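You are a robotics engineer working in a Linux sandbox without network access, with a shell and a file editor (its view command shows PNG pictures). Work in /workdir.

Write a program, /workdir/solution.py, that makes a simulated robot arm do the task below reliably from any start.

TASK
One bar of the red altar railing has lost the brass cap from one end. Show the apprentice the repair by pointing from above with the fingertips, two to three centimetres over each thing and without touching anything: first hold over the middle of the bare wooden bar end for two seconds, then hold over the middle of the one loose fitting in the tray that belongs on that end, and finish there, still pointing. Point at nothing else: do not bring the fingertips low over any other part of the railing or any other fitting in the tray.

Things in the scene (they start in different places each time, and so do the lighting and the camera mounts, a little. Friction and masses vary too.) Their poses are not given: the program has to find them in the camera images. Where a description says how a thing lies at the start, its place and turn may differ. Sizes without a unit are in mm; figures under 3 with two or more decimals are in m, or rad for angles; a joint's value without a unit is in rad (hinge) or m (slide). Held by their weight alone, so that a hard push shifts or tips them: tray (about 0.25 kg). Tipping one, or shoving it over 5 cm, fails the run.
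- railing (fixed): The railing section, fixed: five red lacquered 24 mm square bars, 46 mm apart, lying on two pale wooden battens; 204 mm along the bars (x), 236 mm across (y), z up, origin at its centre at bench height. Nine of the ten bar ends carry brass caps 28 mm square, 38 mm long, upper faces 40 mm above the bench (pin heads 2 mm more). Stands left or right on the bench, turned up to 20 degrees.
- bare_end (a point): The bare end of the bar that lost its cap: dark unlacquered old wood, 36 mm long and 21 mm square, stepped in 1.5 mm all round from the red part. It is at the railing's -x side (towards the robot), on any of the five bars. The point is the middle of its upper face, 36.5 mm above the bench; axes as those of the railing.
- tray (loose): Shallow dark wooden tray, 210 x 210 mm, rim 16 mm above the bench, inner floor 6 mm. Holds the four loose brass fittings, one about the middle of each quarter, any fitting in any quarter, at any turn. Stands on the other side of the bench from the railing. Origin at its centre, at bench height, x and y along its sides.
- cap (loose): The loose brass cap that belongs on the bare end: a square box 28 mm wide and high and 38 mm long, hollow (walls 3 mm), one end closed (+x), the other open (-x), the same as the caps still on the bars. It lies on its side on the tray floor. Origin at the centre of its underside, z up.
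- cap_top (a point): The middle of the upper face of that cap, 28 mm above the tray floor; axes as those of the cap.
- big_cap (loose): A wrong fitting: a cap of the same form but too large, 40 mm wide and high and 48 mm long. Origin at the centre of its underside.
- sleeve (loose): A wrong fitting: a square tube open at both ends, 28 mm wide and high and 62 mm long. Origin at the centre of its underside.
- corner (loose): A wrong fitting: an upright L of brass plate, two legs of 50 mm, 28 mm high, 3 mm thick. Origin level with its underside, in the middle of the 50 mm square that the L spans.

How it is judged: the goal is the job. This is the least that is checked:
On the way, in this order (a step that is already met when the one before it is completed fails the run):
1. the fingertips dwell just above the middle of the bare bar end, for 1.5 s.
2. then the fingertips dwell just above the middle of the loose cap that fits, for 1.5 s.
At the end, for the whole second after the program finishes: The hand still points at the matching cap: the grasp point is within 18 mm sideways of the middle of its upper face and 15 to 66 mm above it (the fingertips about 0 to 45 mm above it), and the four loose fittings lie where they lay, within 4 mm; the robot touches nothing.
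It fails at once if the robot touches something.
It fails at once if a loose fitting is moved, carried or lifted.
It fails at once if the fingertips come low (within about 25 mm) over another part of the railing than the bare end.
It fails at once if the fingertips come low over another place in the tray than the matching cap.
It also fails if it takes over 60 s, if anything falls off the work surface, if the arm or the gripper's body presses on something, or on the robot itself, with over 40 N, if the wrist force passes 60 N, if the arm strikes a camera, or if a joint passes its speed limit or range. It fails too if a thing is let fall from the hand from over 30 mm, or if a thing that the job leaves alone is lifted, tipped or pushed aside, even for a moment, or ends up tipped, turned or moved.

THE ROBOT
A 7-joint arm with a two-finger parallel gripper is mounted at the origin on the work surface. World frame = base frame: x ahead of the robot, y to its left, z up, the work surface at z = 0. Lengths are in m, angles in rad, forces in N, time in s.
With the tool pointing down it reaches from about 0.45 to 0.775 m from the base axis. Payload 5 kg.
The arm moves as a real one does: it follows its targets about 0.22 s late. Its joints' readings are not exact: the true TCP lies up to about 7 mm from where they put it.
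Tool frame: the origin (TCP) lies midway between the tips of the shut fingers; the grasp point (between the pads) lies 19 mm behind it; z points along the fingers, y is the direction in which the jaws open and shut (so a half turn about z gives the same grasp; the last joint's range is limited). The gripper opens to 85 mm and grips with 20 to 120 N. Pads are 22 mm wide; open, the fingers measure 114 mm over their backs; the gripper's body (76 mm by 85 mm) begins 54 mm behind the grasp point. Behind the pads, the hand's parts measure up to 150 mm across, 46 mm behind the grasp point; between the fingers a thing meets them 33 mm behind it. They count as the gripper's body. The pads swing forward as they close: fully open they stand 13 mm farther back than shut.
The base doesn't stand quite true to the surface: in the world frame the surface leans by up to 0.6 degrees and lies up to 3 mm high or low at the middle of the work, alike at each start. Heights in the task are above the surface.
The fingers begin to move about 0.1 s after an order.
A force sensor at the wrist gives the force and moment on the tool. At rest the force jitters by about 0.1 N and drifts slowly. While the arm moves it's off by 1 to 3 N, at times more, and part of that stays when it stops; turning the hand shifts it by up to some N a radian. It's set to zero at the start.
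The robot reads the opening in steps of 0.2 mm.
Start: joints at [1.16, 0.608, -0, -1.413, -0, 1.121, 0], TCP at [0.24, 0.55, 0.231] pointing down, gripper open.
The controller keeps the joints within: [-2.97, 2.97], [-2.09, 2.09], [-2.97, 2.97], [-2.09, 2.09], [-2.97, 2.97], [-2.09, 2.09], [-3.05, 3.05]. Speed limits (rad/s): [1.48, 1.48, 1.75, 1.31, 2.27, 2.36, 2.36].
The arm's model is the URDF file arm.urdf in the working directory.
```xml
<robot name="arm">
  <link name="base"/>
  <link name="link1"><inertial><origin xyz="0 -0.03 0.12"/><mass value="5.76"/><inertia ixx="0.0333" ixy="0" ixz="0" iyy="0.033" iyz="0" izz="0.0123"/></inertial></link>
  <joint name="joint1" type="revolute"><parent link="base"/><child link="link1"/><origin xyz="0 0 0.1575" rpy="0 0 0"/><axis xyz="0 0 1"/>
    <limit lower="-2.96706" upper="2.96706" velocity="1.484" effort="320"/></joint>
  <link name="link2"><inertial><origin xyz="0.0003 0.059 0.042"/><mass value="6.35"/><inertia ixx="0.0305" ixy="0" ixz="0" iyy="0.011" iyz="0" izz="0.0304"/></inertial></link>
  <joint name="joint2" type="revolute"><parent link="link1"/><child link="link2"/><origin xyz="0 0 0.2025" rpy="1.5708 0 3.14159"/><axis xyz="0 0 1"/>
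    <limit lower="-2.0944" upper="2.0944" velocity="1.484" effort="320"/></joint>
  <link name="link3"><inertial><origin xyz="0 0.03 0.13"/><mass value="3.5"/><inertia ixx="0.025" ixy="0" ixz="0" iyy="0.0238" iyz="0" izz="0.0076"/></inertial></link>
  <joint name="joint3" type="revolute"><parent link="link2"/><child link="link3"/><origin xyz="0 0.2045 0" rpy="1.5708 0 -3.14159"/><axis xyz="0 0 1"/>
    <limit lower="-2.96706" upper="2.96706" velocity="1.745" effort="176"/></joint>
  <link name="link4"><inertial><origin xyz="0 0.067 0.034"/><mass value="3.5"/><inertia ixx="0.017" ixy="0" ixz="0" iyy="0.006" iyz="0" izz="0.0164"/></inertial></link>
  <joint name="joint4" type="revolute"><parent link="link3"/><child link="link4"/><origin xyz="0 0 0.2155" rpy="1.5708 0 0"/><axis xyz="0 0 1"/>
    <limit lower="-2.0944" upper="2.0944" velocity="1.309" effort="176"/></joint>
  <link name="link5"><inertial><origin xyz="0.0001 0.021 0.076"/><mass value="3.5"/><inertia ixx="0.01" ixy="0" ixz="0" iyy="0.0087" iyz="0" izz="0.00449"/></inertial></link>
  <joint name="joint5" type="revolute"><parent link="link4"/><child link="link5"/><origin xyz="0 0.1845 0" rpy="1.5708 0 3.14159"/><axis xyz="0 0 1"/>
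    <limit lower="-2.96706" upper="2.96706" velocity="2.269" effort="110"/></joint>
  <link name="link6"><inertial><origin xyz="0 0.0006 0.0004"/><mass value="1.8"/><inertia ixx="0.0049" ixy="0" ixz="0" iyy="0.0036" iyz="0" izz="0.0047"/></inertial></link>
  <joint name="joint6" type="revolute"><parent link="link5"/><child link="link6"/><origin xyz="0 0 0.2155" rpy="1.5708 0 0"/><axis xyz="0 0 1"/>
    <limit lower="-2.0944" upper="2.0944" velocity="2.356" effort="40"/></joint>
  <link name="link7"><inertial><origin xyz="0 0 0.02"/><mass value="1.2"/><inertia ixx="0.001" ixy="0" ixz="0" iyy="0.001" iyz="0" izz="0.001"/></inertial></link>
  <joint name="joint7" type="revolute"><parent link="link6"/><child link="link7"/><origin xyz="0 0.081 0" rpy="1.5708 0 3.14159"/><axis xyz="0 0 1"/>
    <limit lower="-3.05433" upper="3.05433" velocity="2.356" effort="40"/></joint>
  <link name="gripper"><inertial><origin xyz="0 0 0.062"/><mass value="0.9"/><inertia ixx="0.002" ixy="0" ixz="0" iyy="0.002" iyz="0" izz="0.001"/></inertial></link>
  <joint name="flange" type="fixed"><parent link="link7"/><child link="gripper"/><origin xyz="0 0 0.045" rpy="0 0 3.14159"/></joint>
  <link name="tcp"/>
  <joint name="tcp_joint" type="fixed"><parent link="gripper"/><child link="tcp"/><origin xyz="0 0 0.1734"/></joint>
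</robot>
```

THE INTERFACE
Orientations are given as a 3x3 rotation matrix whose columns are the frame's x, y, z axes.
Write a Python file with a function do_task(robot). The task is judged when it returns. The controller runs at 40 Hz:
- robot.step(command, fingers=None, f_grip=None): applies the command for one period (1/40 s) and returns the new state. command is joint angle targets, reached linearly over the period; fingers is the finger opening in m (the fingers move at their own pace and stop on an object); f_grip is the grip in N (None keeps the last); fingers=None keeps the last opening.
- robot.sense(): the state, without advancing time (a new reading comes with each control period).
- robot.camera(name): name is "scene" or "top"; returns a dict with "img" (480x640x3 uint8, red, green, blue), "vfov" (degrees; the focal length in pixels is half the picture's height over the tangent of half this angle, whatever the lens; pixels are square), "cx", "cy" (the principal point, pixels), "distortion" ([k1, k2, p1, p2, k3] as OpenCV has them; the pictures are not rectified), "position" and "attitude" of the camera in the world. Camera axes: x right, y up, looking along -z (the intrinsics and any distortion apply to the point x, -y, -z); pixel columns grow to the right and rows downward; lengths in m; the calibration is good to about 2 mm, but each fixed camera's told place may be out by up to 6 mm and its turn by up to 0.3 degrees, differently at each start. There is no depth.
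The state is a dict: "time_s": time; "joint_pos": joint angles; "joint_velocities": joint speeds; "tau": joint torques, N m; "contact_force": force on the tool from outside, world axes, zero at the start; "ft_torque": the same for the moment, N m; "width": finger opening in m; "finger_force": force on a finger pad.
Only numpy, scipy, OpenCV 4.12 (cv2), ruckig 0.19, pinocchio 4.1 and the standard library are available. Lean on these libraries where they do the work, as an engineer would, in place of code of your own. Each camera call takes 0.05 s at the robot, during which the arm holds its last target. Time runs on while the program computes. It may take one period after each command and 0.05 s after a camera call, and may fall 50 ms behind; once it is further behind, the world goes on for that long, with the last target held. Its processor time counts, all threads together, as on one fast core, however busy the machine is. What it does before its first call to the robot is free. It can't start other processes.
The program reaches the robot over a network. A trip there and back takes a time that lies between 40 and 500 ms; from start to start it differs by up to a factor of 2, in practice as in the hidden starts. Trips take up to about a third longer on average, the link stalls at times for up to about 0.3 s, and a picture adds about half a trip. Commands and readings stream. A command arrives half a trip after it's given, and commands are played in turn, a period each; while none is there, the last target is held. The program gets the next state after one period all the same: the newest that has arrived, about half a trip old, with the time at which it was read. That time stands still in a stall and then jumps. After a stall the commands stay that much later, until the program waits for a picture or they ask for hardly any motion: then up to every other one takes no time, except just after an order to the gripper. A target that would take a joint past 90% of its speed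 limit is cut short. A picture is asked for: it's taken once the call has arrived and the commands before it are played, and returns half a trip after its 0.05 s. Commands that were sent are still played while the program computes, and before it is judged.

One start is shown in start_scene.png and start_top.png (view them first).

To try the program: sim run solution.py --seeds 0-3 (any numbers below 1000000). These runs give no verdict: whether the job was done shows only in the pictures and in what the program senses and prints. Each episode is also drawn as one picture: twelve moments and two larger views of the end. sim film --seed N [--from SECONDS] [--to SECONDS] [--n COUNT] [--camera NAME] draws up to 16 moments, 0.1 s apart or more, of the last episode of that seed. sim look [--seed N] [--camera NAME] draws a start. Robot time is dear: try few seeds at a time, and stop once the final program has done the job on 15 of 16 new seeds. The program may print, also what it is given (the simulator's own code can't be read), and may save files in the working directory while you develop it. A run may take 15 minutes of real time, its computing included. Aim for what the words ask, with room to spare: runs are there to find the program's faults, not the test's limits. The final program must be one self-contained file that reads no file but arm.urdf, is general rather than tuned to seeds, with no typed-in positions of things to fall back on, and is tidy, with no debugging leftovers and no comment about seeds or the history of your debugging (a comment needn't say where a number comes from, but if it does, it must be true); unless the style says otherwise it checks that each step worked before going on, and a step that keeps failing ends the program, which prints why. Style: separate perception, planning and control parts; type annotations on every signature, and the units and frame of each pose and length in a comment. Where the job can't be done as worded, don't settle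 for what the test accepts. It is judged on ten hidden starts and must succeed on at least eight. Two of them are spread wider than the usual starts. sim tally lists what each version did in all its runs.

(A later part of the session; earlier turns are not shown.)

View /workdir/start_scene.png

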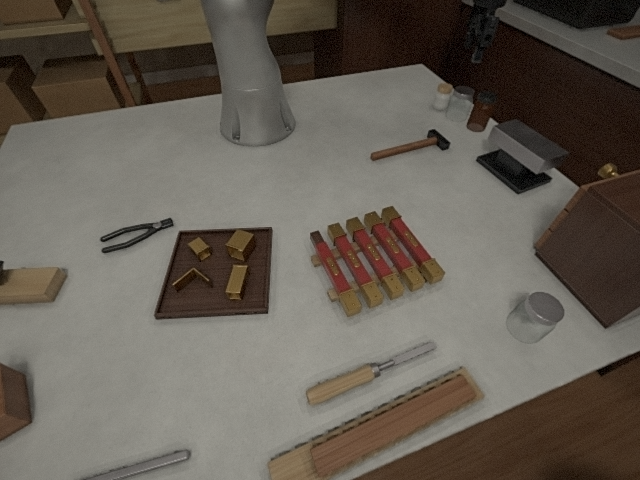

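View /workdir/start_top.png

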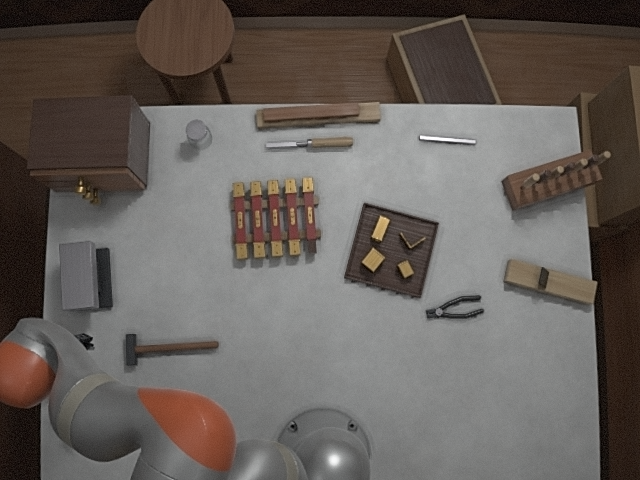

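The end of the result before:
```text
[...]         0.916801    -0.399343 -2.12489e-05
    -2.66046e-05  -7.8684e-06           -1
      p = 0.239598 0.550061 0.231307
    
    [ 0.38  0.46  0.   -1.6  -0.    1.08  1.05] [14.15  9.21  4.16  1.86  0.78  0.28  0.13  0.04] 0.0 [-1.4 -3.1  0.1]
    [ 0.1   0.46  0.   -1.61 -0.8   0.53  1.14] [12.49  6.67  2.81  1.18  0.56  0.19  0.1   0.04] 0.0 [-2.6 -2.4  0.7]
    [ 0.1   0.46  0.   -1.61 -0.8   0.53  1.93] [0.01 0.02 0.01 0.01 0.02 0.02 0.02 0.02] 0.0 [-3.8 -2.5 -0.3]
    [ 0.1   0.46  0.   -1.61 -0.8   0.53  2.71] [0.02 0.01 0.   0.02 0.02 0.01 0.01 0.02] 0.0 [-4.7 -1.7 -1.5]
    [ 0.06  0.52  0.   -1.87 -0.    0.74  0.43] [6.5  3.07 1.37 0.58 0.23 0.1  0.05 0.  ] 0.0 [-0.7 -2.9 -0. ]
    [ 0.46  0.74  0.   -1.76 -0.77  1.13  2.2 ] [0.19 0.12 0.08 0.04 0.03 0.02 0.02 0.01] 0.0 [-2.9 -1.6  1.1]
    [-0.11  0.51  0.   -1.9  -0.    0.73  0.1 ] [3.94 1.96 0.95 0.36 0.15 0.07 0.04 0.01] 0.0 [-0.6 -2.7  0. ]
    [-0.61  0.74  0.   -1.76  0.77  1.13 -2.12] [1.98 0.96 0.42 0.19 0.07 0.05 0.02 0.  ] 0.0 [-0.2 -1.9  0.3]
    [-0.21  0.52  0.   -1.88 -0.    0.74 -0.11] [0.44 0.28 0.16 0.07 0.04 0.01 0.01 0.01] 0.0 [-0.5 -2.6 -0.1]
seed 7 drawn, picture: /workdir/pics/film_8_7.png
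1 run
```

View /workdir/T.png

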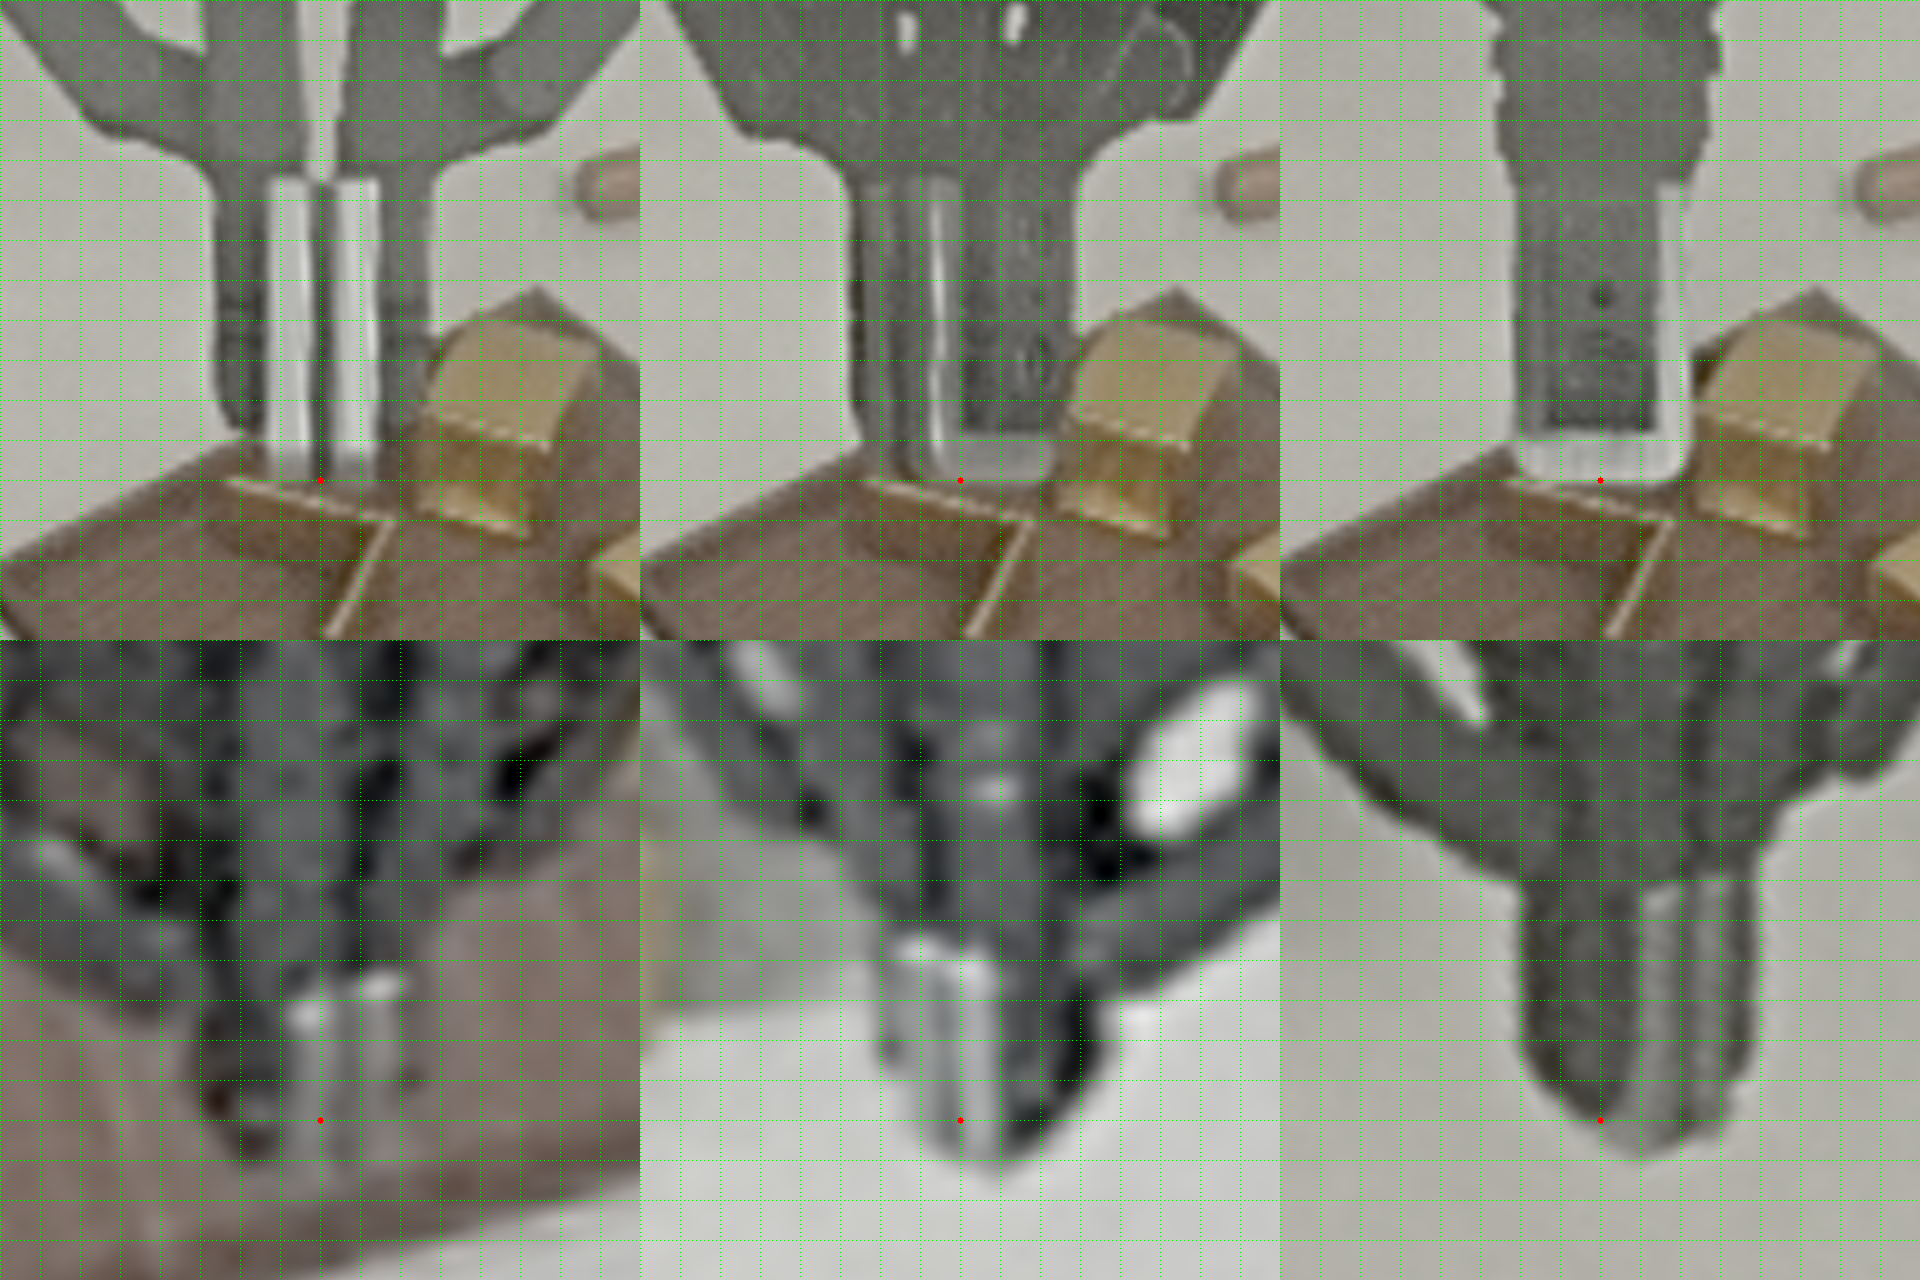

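```bash
cd /workdir; cat > solution.py <<'E'
"""Point at the bare bar end of the railing, then at the loose cap that fits it.

The things are found in the top picture and measured in both cameras. The shut
fingertips are then shown to both cameras, and one adjustment reconciles things,
bench, camera mounts and joint readings before the hand goes low.

Units are m, rad, s and N; picture coordinates are pixels (column, row).
Frames: "world" is the robot's base frame, "tool" is the TCP frame, and "bench"
is the world frame leant and raised so that the work surface is its z = 0.
"""
from __future__ import annotations

from dataclasses import dataclass, replace
from itertools import product
from typing import Any, Sequence

import cv2
import numpy as np
import pinocchio as pin
import ruckig
from scipy.interpolate import CubicSpline
from scipy.optimize import least_squares, linear_sum_assignment

Array = np.ndarray
UP = np.array([0.0, 0.0, 1.0])
CAMERAS = ("scene", "top")
ATTEMPTS = 3


class StepFailed(Exception):
    """A step of the job did not work; the message says why."""


def unit(vector: Array) -> Array:
    return vector / np.linalg.norm(vector)


def planar_pose(x: float, y: float, yaw: float, z: float = 0.0) -> pin.SE3:
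    """An upright pose at x, y, z (m), turned by yaw (rad), in the caller's frame."""
    return pin.SE3(pin.exp3(yaw * UP), np.array([x, y, z]))


def transform(pose: pin.SE3, points: Array) -> Array:
    """Points (m) given in the frame `pose`, in the frame that `pose` is given in."""
    return points @ pose.rotation.T + pose.translation


# ------------------------------------------------------------------- shapes

@dataclass(frozen=True)
class Box:
    centre: tuple[float, float, float]  # m, frame of the thing it is part of
    size: tuple[float, float, float]    # m, along that frame's axes
    material: int

    def corners(self) -> Array:
        """The eight corners (m, frame of the thing)."""
        return np.array(self.centre) + np.array(list(product((-0.5, 0.5), repeat=3))) * self.size

    def top(self) -> Array:
        """The middle of the +z face (m, frame of the thing)."""
        return np.array(self.centre) + UP * self.size[2] / 2


BRASS, LACQUER, WOOD, PAD, RUBBER, BLACK = range(6)

# Railing frame, m.
BAR_Y = tuple(0.046 * i for i in range(-2, 3))
BARS = [Box((0.0, y, 0.026), (0.128, 0.024, 0.024), LACQUER) for y in BAR_Y]
FAR_CAPS = [Box((0.083, y, 0.026), (0.038, 0.028, 0.028), BRASS) for y in BAR_Y]
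NEAR_CAPS = [Box((-0.083, y, 0.026), (0.038, 0.028, 0.028), BRASS) for y in BAR_Y]
BARE_ENDS = [Box((-0.082, y, 0.026), (0.036, 0.021, 0.021), WOOD) for y in BAR_Y]

TRAY_SIDE = 0.210   # m
TRAY_INSIDE = 0.186  # m, side of the square that is clear of the rim in the picture
TRAY_FLOOR = 0.006  # m above the bench
# Each in the fitting's own frame, m.
FITTINGS = {"cap": Box((0.0, 0.0, 0.014), (0.038, 0.028, 0.028), BRASS),
            "big_cap": Box((0.0, 0.0, 0.020), (0.048, 0.040, 0.040), BRASS),
            "sleeve": Box((0.0, 0.0, 0.014), (0.062, 0.028, 0.028), BRASS)}
# Seen from above: root of the area and greatest extent, m.
OUTLINES = {"cap": (0.033, 0.047), "big_cap": (0.044, 0.062),
            "sleeve": (0.042, 0.068), "corner": (0.020, 0.070)}

# The shut fingers, tool frame, m: pads with rounded ends, their seam, backs and links.
PADS = Box((0.0, 0.0, -0.019), (0.022, 0.027, 0.038), PAD)
FINGERS = [Box((0.0, 0.0, -0.01975), (0.022, 0.0134, 0.0355), PAD),
           Box((0.0, 0.0, -0.001), (0.017, 0.0134, 0.002), PAD),
           Box((0.0, 0.0, -0.01975), (0.0221, 0.0028, 0.0356), RUBBER),
           Box((0.0, 0.0, -0.024), (0.014, 0.027, 0.034), BLACK),
           Box((0.0, 0.0, -0.060), (0.025, 0.029, 0.040), BLACK),
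           Box((0.0, 0.0, -0.062), (0.025, 0.058, 0.037), BLACK),
           Box((0.0, 0.0, -0.075), (0.028, 0.074, 0.046), BLACK)]


# --------------------------------------------------------------- perception

PLAN_ORIGIN = np.array([0.26, -0.56])  # m, world x and y of the plan's first cell
PLAN_SIZE = (340, 560)                 # cells along x (columns) and y (rows)
PLAN_CELL = 0.002                      # m
PLAN_HEIGHT = 0.036                    # m, world z at which the plan is true to scale
MAX_MISFIT = 0.45                      # share of a patch's variance left unexplained


@dataclass(frozen=True)
class View:
    name: str
    image: Array       # float32, red, green, blue
    matrix: Array      # intrinsics, pixels
    distortion: Array
    pose: pin.SE3      # camera in the world (m), OpenCV axes

    @staticmethod
    def from_shots(name: str, shots: Sequence[dict[str, Any]]) -> View:
        """The mean of several pictures of a still scene."""
        shot = shots[0]
        image = np.mean([s["img"] for s in shots], axis=0, dtype=np.float32)
        focal = image.shape[0] / 2 / np.tan(np.radians(shot["vfov"]) / 2)
        matrix = np.array([[focal, 0, shot["cx"]], [0, focal, shot["cy"]], [0, 0, 1]])
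        pose = pin.SE3(np.asarray(shot["attitude"]) * [1, -1, -1], np.asarray(shot["position"]))
        return View(name, image, matrix, np.asarray(shot["distortion"]), pose)

    def project(self, points: Array) -> Array:
        """Pixels of world points (m)."""
        local = transform(self.pose.inverse(), points.reshape(-1, 3))
        pixels, _ = cv2.projectPoints(local, np.zeros(3), np.zeros(3), self.matrix, self.distortion)
        return pixels.reshape(*points.shape[:-1], 2)

    def rays(self, pixels: Array) -> Array:
        """World directions of the lines of sight through pixels."""
        flat = cv2.undistortPoints(pixels.reshape(-1, 1, 2), self.matrix, self.distortion)[:, 0]
        return np.column_stack([flat, np.ones(len(flat))]) @ self.pose.rotation.T

    def pixel_size(self, point: Array) -> float:
        """The length (m) that one pixel spans at a world point (m)."""
        return float(transform(self.pose.inverse(), point)[2] / self.matrix[0, 0])


@dataclass(frozen=True)
class Layout:
    poses: dict[str, pin.SE3]  # railing and box-shaped fittings, bench frame (m)
    bare_bar: int

    def bar_ends(self) -> list[Box]:
        near = [BARE_ENDS[i] if i == self.bare_bar else cap for i, cap in enumerate(NEAR_CAPS)]
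        return near + FAR_CAPS


@dataclass(frozen=True)
class Sighting:
    camera: str
    pixel: Array
    thing: str                   # a key of Layout.poses, or "hand"
    point: Array                 # m, frame of the thing (tool frame for the hand)
    joints: Array | None = None  # rad, as read, for the hand


def sample(image: Array, pixels: Array) -> Array:
    """Colours at a 2-D array of fractional pixels."""
    return cv2.remap(image, pixels.astype(np.float32), None, cv2.INTER_CUBIC,
                     borderMode=cv2.BORDER_REPLICATE)


def brassiness(colours: Array) -> Array:
    """Brightness plus yellowness: high on dull or glaring brass, low on dark wood."""
    return 2 * colours[..., 1] - colours[..., 2]


def plan_points() -> Array:
    """The world point (m) of each cell of the plan."""
    x, y = np.meshgrid(*(o + PLAN_CELL * np.arange(n) for o, n in zip(PLAN_ORIGIN, PLAN_SIZE)))
    return np.dstack([x, y, np.full_like(x, PLAN_HEIGHT)])


def find_pattern(layers: Array, pattern: Sequence[tuple[Box, tuple[float, ...]]],
                 yaws: Array, name: str) -> pin.SE3:
    """Bench pose (m) at which coloured boxes best match the plan, over yaws (rad)."""
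    cell, half = 2 * PLAN_CELL, 38  # m; cells from the template's middle to its edge
    layers = cv2.pyrDown(np.ascontiguousarray(layers))
    best_score, best_pose = -1.0, pin.SE3.Identity()
    for yaw in yaws:
        template = np.zeros((2 * half + 1, 2 * half + 1, layers.shape[2]), np.float32)
        for box, colour in pattern:
            outline = transform(planar_pose(0, 0, yaw), box.corners())[:, :2] / cell + half
            cv2.fillConvexPoly(template, cv2.convexHull(np.int32(outline * 16)), colour, shift=4)
        _, score, _, corner = cv2.minMaxLoc(cv2.matchTemplate(layers, template, cv2.TM_CCOEFF_NORMED))
        if score > best_score:
            best_score, best_pose = score, planar_pose(*(PLAN_ORIGIN + cell * np.add(corner, half)), yaw)
    if best_score < 0.45:
        raise StepFailed(f"no {name} in the top picture (best match {best_score:.2f})")
    return best_pose


def find_bare_bar(top: View, railing: pin.SE3) -> int:
    """The bar whose near end is not brass; `railing` is a bench pose (m)."""
    spread = np.array([(x, y, 0) for x, y in product((-0.008, 0, 0.008), (-0.004, 0, 0.004))])  # m
    points = transform(railing, np.array([end.top() + spread for end in BARE_ENDS]))
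    levels = np.median(brassiness(sample(top.image, top.project(points))), axis=1)
    darkest, runner_up = np.argsort(levels)[:2]
    if levels[darkest] > 0.75 * levels[runner_up]:
        raise StepFailed(f"no single bare bar end (brass levels {levels.round()})")
    return int(darkest)


def find_fittings(plan: Array, tray: pin.SE3) -> dict[str, pin.SE3]:
    """Bench poses (m) of the box-shaped fittings; `tray` is a bench pose (m)."""
    points = plan_points()
    local = transform(tray.inverse(), points)[..., :2]  # m, tray frame
    inside = np.abs(local).max(axis=2) < TRAY_INSIDE / 2
    level = brassiness(plan)
    floor, brass = np.percentile(level[inside], [50, 93])
    count, labels = cv2.connectedComponents(np.uint8(inside & (level > 0.55 * floor + 0.45 * brass)))
    quarters: dict[tuple[bool, ...], list[Array]] = {}
    for blob in (labels == label for label in range(1, count)):
        if blob.sum() >= 8:
            quarters.setdefault(tuple(local[blob].mean(axis=0) > 0), []).append(points[blob][:, :2])
    blobs = [np.float32(max(pieces, key=len)) for pieces in quarters.values()]
    if len(blobs) < len(FITTINGS):
        raise StepFailed(f"only {len(blobs)} fittings seen in the tray")

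    seen = np.array([(PLAN_CELL * np.sqrt(len(b)), 2 * cv2.minEnclosingCircle(b)[1]) for b in blobs])
    errors = np.linalg.norm(np.array(list(OUTLINES.values()))[:, None] - seen, axis=2)  # m
    poses = {}
    for kind, index in zip(*linear_sum_assignment(errors)):
        name = list(OUTLINES)[kind]
        if name in FITTINGS and errors[kind, index] < 0.010:
            centre, (along, across), degrees = cv2.minAreaRect(blobs[index])
            poses[name] = planar_pose(*centre, np.radians(degrees + 90 * (across > along)), TRAY_FLOOR)
    if "cap" not in poses:
        raise StepFailed(f"no fitting has the cap's size (outlines in mm: {(1e3 * seen).round().tolist()})")
    return poses


def find_layout(top: View) -> Layout:
    """What is where, to about a centimetre, from the top picture."""
    plan = np.clip(sample(top.image, top.project(plan_points())), 0, 255)
    lab = cv2.cvtColor(plan / 255, cv2.COLOR_RGB2Lab)
    red_and_yellow = [(bar, (1.0, 0.5)) for bar in BARS] + [(cap, (0.1, 1.0)) for cap in NEAR_CAPS + FAR_CAPS]
    railing = find_pattern(lab[..., 1:], red_and_yellow, np.radians(np.arange(-40, 41, 1.5)), "railing")
    dark_brown = [(Box((0.0, 0.0, 0.0), (TRAY_SIDE, TRAY_SIDE, 0.0), WOOD), (-1.0, 0.2))]
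    blue_and_red = np.dstack([plan[..., 2] * (100 / 255), np.minimum(lab[..., 1], 10)])
    off_railing = np.abs(transform(railing.inverse(), plan_points())[..., :2]).max(axis=2) > 0.11
    blue_and_red[~off_railing] = np.median(blue_and_red[off_railing], axis=0)
    tray = find_pattern(blue_and_red, dark_brown, np.radians(np.arange(0, 90, 2.0)), "tray")
    return Layout({"railing": railing, **find_fittings(plan, tray)}, find_bare_bar(top, railing))


def face_labels(view: View, pose: pin.SE3, boxes: Sequence[Box], pixels: Array) -> Array:
    """Per pixel, a number for the material and axis of the face seen there, or 0 for none.

    `pose` is the world pose (m) of the frame of the boxes."""
    eye = transform(pose.inverse(), view.pose.translation)
    slopes = np.ascontiguousarray(1 / (view.rays(pixels) @ pose.rotation).T)
    nearest, labels = np.full(slopes.shape[1], np.inf), np.zeros(slopes.shape[1], int)
    for box in boxes:
        low, high = ((corner - eye)[:, None] * slopes for corner in box.corners()[[0, -1]])
        entries = np.minimum(low, high)
        depth = entries.max(axis=0)
        hit = (depth < np.maximum(low, high).min(axis=0)) & (depth < nearest)
        nearest[hit], labels[hit] = depth[hit], 1 + 3 * box.material + entries[:, hit].argmax(axis=0)
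    return labels.reshape(pixels.shape[:2])


def match_shape(view: View, pose: pin.SE3, boxes: Sequence[Box], focus: Sequence[Box],
                reach: float, start: Array | float = 0.0, backdrop: Array | None = None) -> Array | None:
    """How far (pixels) a shape appears from where its world `pose` (m) puts it; None if unseen.

    Each kind of face takes whatever colour fits best, so the lighting need not be known.
    Only the patch round `focus` counts. The search covers `reach` (m) about `start`
    (pixels). `backdrop` is the same view without the shape, if there is one."""
    fine, margin, blur = 2, 3, 0.7  # samples per pixel; pixels; pixels
    outline = view.project(transform(pose, np.vstack([box.corners() for box in focus])))
    low, high = np.floor(outline.min(axis=0)) - 2 * margin, outline.max(axis=0) + 2 * margin
    grid = np.dstack(np.meshgrid(*(np.arange(a, b, 1 / fine) for a, b in zip(low, high))))
    labels = face_labels(view, pose, boxes, grid)
    window = np.zeros(labels[::fine, ::fine].shape, np.uint8)
    cv2.fillConvexPoly(window, cv2.convexHull(np.int32(np.round(outline - low))), 1)
    window = cv2.dilate(window, cv2.getStructuringElement(cv2.MORPH_ELLIPSE, (2 * margin + 1,) * 2)) > 0
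    pixels = grid[::fine, ::fine]
    cover = [cv2.GaussianBlur(np.float32(labels == label), (0, 0), 1.1 * blur * fine)[::fine, ::fine][window]
             for label in np.union1d(labels, 0)]
    basis = np.linalg.qr(np.column_stack([c for c in cover if c.sum() > 1]))[0]
    image = cv2.GaussianBlur(view.image, (0, 0), blur)
    behind = None if backdrop is None else cv2.GaussianBlur(backdrop, (0, 0), blur)

    def misfit(shift: Array) -> float:
        colours = sample(image, pixels + shift)[window]
        rest = colours - basis @ (basis.T @ colours)
        if behind is not None:
            extra = sample(behind, pixels + shift)[window] * cover[0][:, None]
            extra -= basis @ (basis.T @ extra)
            rest -= extra * np.clip(np.sum(rest * extra) / (np.sum(extra ** 2) + 1e-6), 0, 1.2)
        return float(np.sum(rest ** 2) / (len(colours) * colours.var(axis=0).sum() + 1e-6))

    steps = int(np.ceil(reach / view.pixel_size(pose.translation)))
    best = np.zeros(2) + start
    for pitch, count in ((1.5, int(np.ceil(steps / 1.5))), (0.5, 2), (0.2, 2), (0.0625, 2)):
        offsets = pitch * np.array(list(product(range(-count, count + 1), repeat=2)))
        best = min(best + offsets, key=misfit)
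    return best if misfit(best) < MAX_MISFIT and np.abs(best - start).max() <= steps else None


def sight_things(view: View, layout: Layout) -> list[Sighting]:
    """Where the upper faces of the bar ends and the fittings appear in one view."""
    ends = layout.bar_ends()
    common = match_shape(view, layout.poses["railing"], BARS + ends, ends, 0.022)
    if common is None:
        raise StepFailed(f"the railing's shape does not fit the {view.name} picture")
    parts = [("railing", BARS + ends, end) for end in ends]
    parts += [(name, [box], box) for name, box in FITTINGS.items() if name in layout.poses]
    sightings = []
    for name, boxes, part in parts:
        shift = match_shape(view, layout.poses[name], boxes, [part], 0.008, common)
        if shift is not None:
            pixel = view.project(transform(layout.poses[name], part.top())) + shift
            sightings.append(Sighting(view.name, pixel, name, part.top()))
    if len(sightings) < len(parts) / 2:
        raise StepFailed(f"too few parts could be measured in the {view.name} picture")
    return sightings


def sight_hand(view: View, backdrop: Array, tool: pin.SE3, joints: Array, reach: float) -> Sighting | None:
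    """The fingertips, sought within `reach` (m) of the world pose `tool` (m); `joints` in rad."""
    shift = match_shape(view, tool, FINGERS, [PADS], reach, backdrop=backdrop)
    if shift is None:
        return None
    point = np.array(PADS.centre)
    return Sighting(view.name, view.project(transform(tool, point)) + shift, "hand", point, joints)


def clutter(view: View, point: Array) -> float:
    """How busy or dark the picture is round a world point (m); near 0 on the bare bench."""
    side = int(0.07 / view.pixel_size(point))
    blue = cv2.getRectSubPix(view.image, (side, side), tuple(view.project(point)))[..., 2]
    return float((blue.std() + 10) / (blue.mean() + 1))


class WorldModel:
    """Bundle adjustment of the things' poses together with the errors of the set-up."""

    BENCH_MIDDLE = np.array([0.6, 0.0, 0.0])  # m, world: the bench leans about this point
    PIXEL_SIGMA = 0.35

    def __init__(self, arm: Kinematics, views: dict[str, View], layout: Layout) -> None:
        self.arm, self.views, self.layout = arm, views, layout
        # Expected size of each error: shifts (m) first, then turns (rad).
        self.sigmas = {"joints": [0.003] * 7, "hand": [0.001] * 3, "bench": [0.002, 0.006, 0.006],
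                       **{name: [0.0035] * 3 + [0.003] * 3 for name in views},
                       **{name: [0.03, 0.03, 0.1] for name in layout.poses}}
        self.errors = {name: np.zeros(len(sigma)) for name, sigma in self.sigmas.items()}
        self.sightings: list[Sighting] = []

    def corrected(self, view: View) -> View:
        """The view with its camera where the adjustment puts it."""
        error = self.errors[view.name]
        return replace(view, pose=view.pose * pin.SE3(pin.exp3(error[3:]), error[:3]))

    def thing_pose(self, name: str) -> pin.SE3:
        """World pose (m) of the railing or a fitting."""
        rise, roll, pitch = self.errors["bench"]
        lean = pin.exp3(np.array([roll, pitch, 0.0]))
        bench = pin.SE3(lean, self.BENCH_MIDDLE - lean @ self.BENCH_MIDDLE + rise * UP)
        return bench * self.layout.poses[name] * planar_pose(*self.errors[name])

    def tool_pose(self, joints: Array) -> pin.SE3:
        """True world pose (m) of the tool when the joints read `joints` (rad)."""
        pose = self.arm.forward(joints + self.errors["joints"])
        return pin.SE3(pose.rotation, pose.translation + self.errors["hand"])

    def misses(self, sightings: Sequence[Sighting]) -> Array:
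        """Predicted less observed position (pixels) of each sighting."""
        views = {name: self.corrected(view) for name, view in self.views.items()}
        things = {name: self.thing_pose(name) for name in self.layout.poses}
        poses = [self.tool_pose(s.joints) if s.thing == "hand" else things[s.thing] for s in sightings]
        return np.array([views[s.camera].project(transform(pose, s.point)) - s.pixel
                         for s, pose in zip(sightings, poses)])

    def add(self, sightings: Sequence[Sighting]) -> None:
        """Take in more sightings and adjust again; refuse them if they can't be reconciled."""
        everything, before = [*self.sightings, *sightings], self.errors
        sigmas = np.concatenate(list(self.sigmas.values()))
        cuts = np.cumsum([len(sigma) for sigma in self.sigmas.values()])

        def residuals(scaled: Array) -> Array:
            self.errors = dict(zip(self.sigmas, np.split(scaled * sigmas, cuts)))
            return np.concatenate([self.misses(everything).ravel() / self.PIXEL_SIGMA, scaled])

        residuals(least_squares(residuals, np.zeros(len(sigmas)), loss="soft_l1", f_scale=2.0,
                                x_scale=10.0, ftol=1e-4, max_nfev=30).x)
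        miss = np.median(np.linalg.norm(self.misses(sightings), axis=1))
        if miss > 4 * self.PIXEL_SIGMA:
            self.errors = before
            raise StepFailed(f"the measurements disagree by {miss:.1f} pixels")
        self.sightings = everything


# ----------------------------------------------------------------- planning

PERIOD = 1 / 40        # s
POINTING_GAP = 0.025   # m from the thing up to the fingertips
APPROACH_GAP = 0.085   # m from the thing up to the fingertips while the hand travels
SHOW_HEIGHT = 0.13     # m, world z of the fingertips while they are shown to the cameras
SHOW_TILT = 0.75       # rad from the vertical, so that the wrist doesn't hide them from above
TRAVEL_SPEED = 0.35    # m/s
DESCENT_SPEED = 0.08   # m/s
JOINT_SPEED_SHARE = 0.55
JOINT_MARGIN = 0.03    # rad


class Kinematics:
    """The arm as its URDF has it."""

    def __init__(self, urdf: str) -> None:
        self.model = pin.buildModelFromUrdf(urdf)
        self.data = self.model.createData()
        self.tcp = self.model.getFrameId("tcp")

    def forward(self, joints: Array) -> pin.SE3:
        """World pose (m) of the tool at `joints` (rad)."""
        pin.framesForwardKinematics(self.model, self.data, joints)
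        return self.data.oMf[self.tcp].copy()

    def inverse(self, goal: pin.SE3, joints: Array) -> Array:
        """Angles (rad) near `joints` that put the tool at the world pose `goal` (m)."""
        for _ in range(50):
            error = pin.log6(self.forward(joints).actInv(goal)).vector
            if np.linalg.norm(error) < 1e-6:
                if np.any(np.abs(joints) > self.model.upperPositionLimit - JOINT_MARGIN):
                    break
                return joints
            jacobian = pin.computeFrameJacobian(self.model, self.data, joints, self.tcp)
            jacobian[:, 2] = 0  # joint 3 stays put, which keeps the elbow up
            joints = joints + jacobian.T @ np.linalg.solve(jacobian @ jacobian.T + 1e-5 * np.eye(6), error)
        raise StepFailed(f"the arm can't reach {goal.translation.round(3)}")


def hand_pose(tip: Array, fingers: Array, views: Sequence[View]) -> pin.SE3:
    """World tool pose at `tip` (m), along the direction `fingers`, flat side to the cameras."""
    sights = [view.pose.translation - tip for view in views]
    x = unit(sum(unit(sight - fingers * (sight @ fingers)) for sight in sights))
    return pin.SE3(np.column_stack([x, np.cross(fingers, x), fingers]), tip)


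def pointing_pose(tip: Array, scene: View) -> pin.SE3:
    """World tool pose pointing down at `tip` (m); it leans only at the edge of the arm's reach."""
    radius = np.linalg.norm(tip[:2])
    beyond = radius - np.clip(radius, 0.44, 0.78)  # m
    return hand_pose(tip, unit(beyond * unit(tip * [1, 1, 0]) - 0.3 * UP), [scene])


def showing_poses(side: int, views: Sequence[View]) -> list[pin.SE3]:
    """World tool poses (m) that show the fingertips to both cameras, plainest backdrop first.

    `side` is +1 for the left half of the bench and -1 for the right."""
    poses = []
    for x, y in product(np.arange(0.44, 0.54, 0.03), side * np.arange(0.0, 0.22, 0.03)):
        fingers = -np.cos(SHOW_TILT) * UP - side * np.sin(SHOW_TILT) * unit(np.array([-y, x, 0]))
        pose = hand_pose(np.array([x, y, SHOW_HEIGHT]), fingers, views)
        poses.append(pose * planar_pose(0, 0, np.pi))  # the half turn keeps joint 7 mid-range
    return sorted(poses, key=lambda pose: sum(clutter(view, transform(pose, np.array(PADS.centre)))
                                              for view in views))


def plan_line(arm: Kinematics, joints: Array, goal: pin.SE3, speed: float) -> Array:
    """Joint targets (rad), one a period, taking the tool straight to the world pose `goal` (m).

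    The tool goes no faster than `speed` (m/s)."""
    start = arm.forward(joints)
    shift, turn = goal.translation - start.translation, pin.log3(start.rotation.T @ goal.rotation)
    shares = np.linspace(0, 1, 25)
    knots = [joints]
    for share in shares[1:]:
        pose = pin.SE3(start.rotation @ pin.exp3(share * turn), start.translation + share * shift)
        knots.append(arm.inverse(pose, knots[-1]))
    path = CubicSpline(shares, knots)
    joint_time = np.max(np.abs(path(shares, 1)) / arm.model.velocityLimit) / JOINT_SPEED_SHARE  # s
    rate = 1 / max(joint_time, np.linalg.norm(shift) / speed, 0.2)  # share of the path per s

    request, timing = ruckig.InputParameter(1), ruckig.Trajectory(1)
    request.current_position, request.target_position = [0.0], [1.0]
    request.max_velocity, request.max_acceleration, request.max_jerk = [rate], [2.5 * rate], [12 * rate]
    ruckig.Ruckig(1).calculate(request, timing)
    times = np.minimum(np.arange(PERIOD, timing.duration + PERIOD, PERIOD), timing.duration)
    return path([timing.at_time(time)[0][0] for time in times])


# ------------------------------------------------------------------ control

SETTLED = 0.0003       # m between the tool and its target
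SETTLE_TIMEOUT = 4.0   # s
CONTACT_FORCE = 10.0   # N of change within one move


class Controller:
    """Streams joint targets to the robot and checks that the arm follows, touching nothing."""

    def __init__(self, robot: Any, arm: Kinematics) -> None:
        self.robot, self.arm = robot, arm
        self.state = robot.sense()
        self.target = self.joints  # rad
        self.free_force = np.array(self.state["contact_force"])  # N, world axes

    @property
    def joints(self) -> Array:
        """The newest joint readings (rad)."""
        return np.array(self.state["joint_pos"])

    def step(self, target: Array) -> None:
        """Send one joint target (rad), with the fingers shut."""
        self.target = target
        self.state = self.robot.step(target, fingers=0.0, f_grip=20.0)
        force = np.linalg.norm(self.state["contact_force"] - self.free_force)
        if force > CONTACT_FORCE:
            raise RuntimeError(f"the hand met something ({force:.0f} N)")

    def lag(self) -> float:
        """Distance (m) from the tool to its target, by the joint readings."""
        return float(np.linalg.norm(self.arm.forward(self.joints).translation
                                    - self.arm.forward(self.target).translation))

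    def move(self, goal: pin.SE3, speed: float) -> None:
        """Go straight to the world pose `goal` (m) at up to `speed` (m/s), and come to rest."""
        self.free_force = np.array(self.state["contact_force"])
        for target in plan_line(self.arm, self.target, goal, speed):
            self.step(target)
        for _ in range(round(SETTLE_TIMEOUT / PERIOD)):
            self.step(self.target)
            if self.lag() < SETTLED and np.abs(self.state["joint_velocities"]).max() < 0.02:
                return
        raise RuntimeError(f"the arm stays {1e3 * self.lag():.1f} mm from its target")

    def hold_until(self, time: float) -> None:
        """Stand still until the robot's clock reads `time` (s)."""
        while self.state["time_s"] < time:
            self.step(self.target)
            if self.lag() > 5 * SETTLED:
                raise RuntimeError("the arm did not hold still")

    def look(self, camera: str) -> View:
        return View.from_shots(camera, [self.robot.camera(camera) for _ in range(2)])


# ------------------------------------------------------------------ the job

HOLD_TIME = 2.0        # s
AIM_TOLERANCE = 0.002  # m between the fingertips and where they should be


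def survey(control: Controller) -> WorldModel:
    """Find and measure the things while the arm is out of the way."""
    views = {name: control.look(name) for name in CAMERAS}
    layout = find_layout(views["top"])
    sightings = [s for view in views.values() for s in sight_things(view, layout)]
    if not any(s.thing == "cap" for s in sightings):
        raise StepFailed("the cap's shape fits neither picture")
    world = WorldModel(control.arm, views, layout)
    world.add(sightings)
    return world


def look_at_hand(control: Controller, world: WorldModel, camera: str, reach: float) -> Sighting | None:
    """Seek the fingertips within `reach` (m) of where they are thought to be."""
    view = world.corrected(control.look(camera))
    return sight_hand(view, world.views[camera].image, world.tool_pose(control.joints), control.joints, reach)


def show_hand(control: Controller, world: WorldModel, pose: pin.SE3) -> None:
    """Measure the fingertips with both cameras at the world tool pose `pose` (m)."""
    control.move(pose, TRAVEL_SPEED)
    if control.state["width"] > 0.002:
        raise StepFailed("the fingers did not shut")
    sightings = [look_at_hand(control, world, camera, 0.022) for camera in CAMERAS]
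    if any(sighting is None for sighting in sightings):
        raise StepFailed("the fingertips were not seen by both cameras")
    world.add(sightings)


def hover(control: Controller, world: WorldModel, thing: str, point: Array, gap: float, speed: float) -> float:
    """Bring the fingertips `gap` (m) over `point` (m, frame of the thing) at `speed` (m/s).

    Returns the time (s) since which they have stood there."""
    wanted = transform(world.thing_pose(thing), point) + gap * UP  # m, world
    goal = pointing_pose(wanted, world.views["scene"])
    joints = plan_line(control.arm, control.target, goal, speed)[-1]
    goal.translation = 2 * wanted - world.tool_pose(joints).translation
    control.move(goal, speed)
    arrival = control.state["time_s"]

    sighting = look_at_hand(control, world, "scene", 0.005)
    if sighting is None:
        print(f"Fingertips not made out over the {thing}; going by the calibrated joint readings.")
    else:
        world.add([sighting])
    miss = np.linalg.norm(tip_offset(control, world, thing, point) - gap * UP)
    if miss > AIM_TOLERANCE:
        raise StepFailed(f"the fingertips are {1e3 * miss:.1f} mm from their place over the {thing}")
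    return arrival


def tip_offset(control: Controller, world: WorldModel, thing: str, point: Array) -> Array:
    """From `point` (m, frame of the thing) to the fingertips (m, world axes)."""
    return world.tool_pose(control.joints).translation - transform(world.thing_pose(thing), point)


def point_at(control: Controller, world: WorldModel, thing: str, point: Array) -> None:
    """Come straight down over `point` (m, frame of the thing) and hold there."""
    retry(lambda _: hover(control, world, thing, point, APPROACH_GAP, TRAVEL_SPEED))
    arrival = retry(lambda _: hover(control, world, thing, point, POINTING_GAP, DESCENT_SPEED))
    control.hold_until(arrival + HOLD_TIME)
    offset = 1e3 * tip_offset(control, world, thing, point)  # mm
    print(f"Pointed at the {thing}: an estimated {offset[2]:.1f} mm above, {np.hypot(*offset[:2]):.1f} mm aside.")


def rise(control: Controller) -> None:
    """Go straight up from pointing to the travelling height."""
    lift = planar_pose(0, 0, 0, APPROACH_GAP - POINTING_GAP)  # m, world axes
    control.move(lift * control.arm.forward(control.target), TRAVEL_SPEED / 2)


def retry(step: Callable[[int], Result]) -> Result:
    """Run a step, which is told the number of the attempt, until it works or attempts run out."""
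    for attempt in range(ATTEMPTS - 1):
        try:
            return step(attempt)
        except StepFailed as failure:
            print(f"Trying again: {failure}.")
    return step(ATTEMPTS - 1)


def do_task(robot: Any) -> None:
    cv2.setNumThreads(1)
    arm = Kinematics("arm.urdf")
    control = Controller(robot, arm)
    try:
        world = retry(lambda _: survey(control))
        for side in (1, -1):
            poses = showing_poses(side, list(world.views.values()))
            retry(lambda attempt: show_hand(control, world, poses[3 * attempt]))
        point_at(control, world, "railing", BARE_ENDS[world.layout.bare_bar].top())
        rise(control)
        point_at(control, world, "cap", FITTINGS["cap"].top())
    except (StepFailed, MotionFault) as failure:
        print(f"Stopped: {failure}.")
E
python3 - <<'E'
s=open('solution.py').read()
s=s.replace("RuntimeError","MotionFault").replace("import Any, Sequence","import Any, Callable, Sequence, TypeVar").replace("Array = np.ndarray\n","Array = np.ndarray\nResult = TypeVar(\"Result\")\n")
s=s.replace('def unit(','class MotionFault(Exception):\n    """The arm did not move freely, so it is not safe to try again."""\n\n\ndef unit(')
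open('solution.py','w').write(s)
E
cat > off.py <<'E'
import pickle,glob,time,sys,numpy as np,cv2,types
src=open('solution.py').read()
src=src.replace("    return best if misfit","    LOG.append(round(misfit(best),2))\n    return best if misfit").replace("    if best_score <","    LOG.append((name,round(best_score,2)))\n    if best_score <").replace("    darkest, r","    LOG.append(levels.round().tolist())\n    darkest, r").replace("        name = list(OUTLINES)[kind]\n","        name = list(OUTLINES)[kind];LOG.append((name,round(float(errors[kind,index])*1e3,1)))\n")
S=types.ModuleType('S');sys.modules['S']=S;S.LOG=[];exec(src,S.__dict__);cv2.setNumThreads(1)
np.set_printoptions(precision=2,suppress=True,linewidth=170)
arm=S.Kinematics('arm.urdf')
def tile(v,pose,boxes,c,h,N=320):
    p=v.project(c);k=N/2/h;im=(255*(v.image/255)**.7).astype('uint8')
    w=cv2.warpAffine(im,np.array([[k,0,N/2-k*p[0]],[0,k,N/2-k*p[1]]]),(N,N),flags=cv2.INTER_CUBIC)
    for b in boxes:
        u=(v.project(S.transform(pose,b.corners()))-p)*k+N/2
        cv2.polylines(w,[np.int32(u[[1,3,7,5]]),cv2.convexHull(np.int32(u))],True,(0,255,0))
    return w
if __name__=='__main__':
  rows=[];H=[]
  for f in sorted(glob.glob('data/c_*'))+glob.glob('data/p_*')+['data/old_probe.pkl']:
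    o=pickle.load(open(f,'rb'));d=o if isinstance(o,dict) else o[0][1]
    t=time.process_time();V={n:S.View.from_shots(n,d[n][:2]) for n in S.CAMERAS}
    S.LOG.clear();L=S.find_layout(V['top']);t1=time.process_time()
    try: sg=[s for v in V.values() for s in S.sight_things(v,L)]
    except S.StepFailed as e: print(f,e,S.LOG);continue
    t2=time.process_time();W=S.WorldModel(arm,V,L);W.add(sg)
    print(f,L.bare_bar,len(sg),np.array([t1-t,t2-t1,time.process_time()-t2]),S.LOG);print('  res',np.linalg.norm(W.misses(sg),axis=1),'bench',W.errors['bench']*1e3)
    r=[]
    for n,h in(('scene',1),('top',.6)):
        v=W.corrected(V[n]);P=W.thing_pose('railing');r.append(tile(v,P,L.bar_ends(),S.transform(P,S.BARE_ENDS[L.bare_bar].top()),45*h));P=W.thing_pose('cap');r.append(tile(v,P,[S.FITTINGS['cap']],P.translation,28*h))
    rows.append(np.vstack(r))
    if d is not o:
        for i,ns in ([(6,'st'),(8,'st'),(5,'s'),(7,'s'),(9,'s'),(1,'s'),(2,'s'),(3,'s'),(4,'s')] if 'p_' in f else [(4,'st'),(7,'st'),(2,'st'),(6,'st'),(1,'s'),(3,'s'),(5,'s'),(8,'s'),(9,'s'),(10,'s')]):
            q,sh=o[i];S.LOG.clear();g=[S.sight_hand(W.corrected(S.View.from_shots(n,sh[n][1:])),V[n].image,W.tool_pose(q),q,.022 if len(ns)>1 else .005) for n in S.CAMERAS if n[0] in ns]
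            g=[x for x in g if x]
            if g:
                b=W.misses(g).ravel()
                try:W.add(g)
                except S.StepFailed as e:print(e)
                print(i,S.LOG,b,W.misses(g).ravel(),(W.tool_pose(q).translation-arm.forward(q).translation)*1e3)
            else: print(i,S.LOG,None)
        print({k:v*1e3 for k,v in W.errors.items()})
  cv2.imwrite('T.png',np.hstack(rows)[...,::-1])
E
OMP_NUM_THREADS=1 python3 off.py
```

View /workdir/T.png

```text
data/c_256333.pkl the railing's shape does not fit the scene picture [('railing', 0.83), ('tray', 0.93), ('cap', 1.7), ('big_cap', 4.4), ('sleeve', 1.9), ('corner', 30.6), [145.0, 145.0, 144.0, 62.0, 144.0], 0.68]
data/c_257364.pkl the railing's shape does not fit the scene picture [('railing', 0.84), ('tray', 0.95), ('cap', 2.9), ('big_cap', 3.5), ('sleeve', 1.8), ('corner', 33.8), [72.0, 147.0, 142.0, 136.0, 135.0], 0.7]
data/c_266350.pkl the railing's shape does not fit the scene picture [('railing', 0.85), ('tray', 0.94), ('cap', 1.8), ('big_cap', 1.4), ('sleeve', 1.7), ('corner', 35.1), [142.0, 142.0, 141.0, 139.0, 64.0], 0.73]
data/c_267723.pkl the railing's shape does not fit the scene picture [('railing', 0.84), ('tray', 0.94), ('cap', 1.0), ('big_cap', 1.6), ('sleeve', 1.1), ('corner', 18.7), [150.0, 161.0, 168.0, 179.0, 60.0], 0.51]
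data/c_273990.pkl the railing's shape does not fit the top picture [('railing', 0.84), ('tray', 0.93), ('cap', 1.8), ('big_cap', 2.4), ('sleeve', 2.6), ('corner', 5.5), [173.0, 68.0, 190.0, 211.0, 228.0], 0.35, 0.15, 0.18, 0.19, 0.21, 0.17, 0.07, 0.05, 0.04, 0.05, 0.16, 0.04, 0.03, 0.03, 0.55]
data/c_280746.pkl the railing's shape does not fit the scene picture [('railing', 0.85), ('tray', 0.95), ('cap', 2.8), ('big_cap', 1.5), ('sleeve', 0.6), ('corner', 19.5), [68.0, 143.0, 144.0, 149.0, 152.0], 0.62]
data/p_253245.pkl the railing's shape does not fit the scene picture [('railing', 0.84), ('tray', 0.93), ('cap', 0.7), ('big_cap', 2.6), ('sleeve', 1.1), ('corner', 24.3), [156.0, 151.0, 159.0, 74.0, 161.0], 0.59]
data/old_probe.pkl the railing's shape does not fit the scene picture [('railing', 0.84), ('tray', 0.94), ('cap', 1.9), ('big_cap', 1.2), ('sleeve', 2.0), ('corner', 42.0), [115.0, 105.0, 59.0, 102.0, 106.0], 0.64]
Traceback (most recent call last):
  File "/workdir/off.py", line 39, in <module>
    cv2.imwrite('T.png',np.hstack(rows)[...,::-1])
                        ~~~~~~~~~^^^^^^
ValueError: need at least one array to concatenate
```

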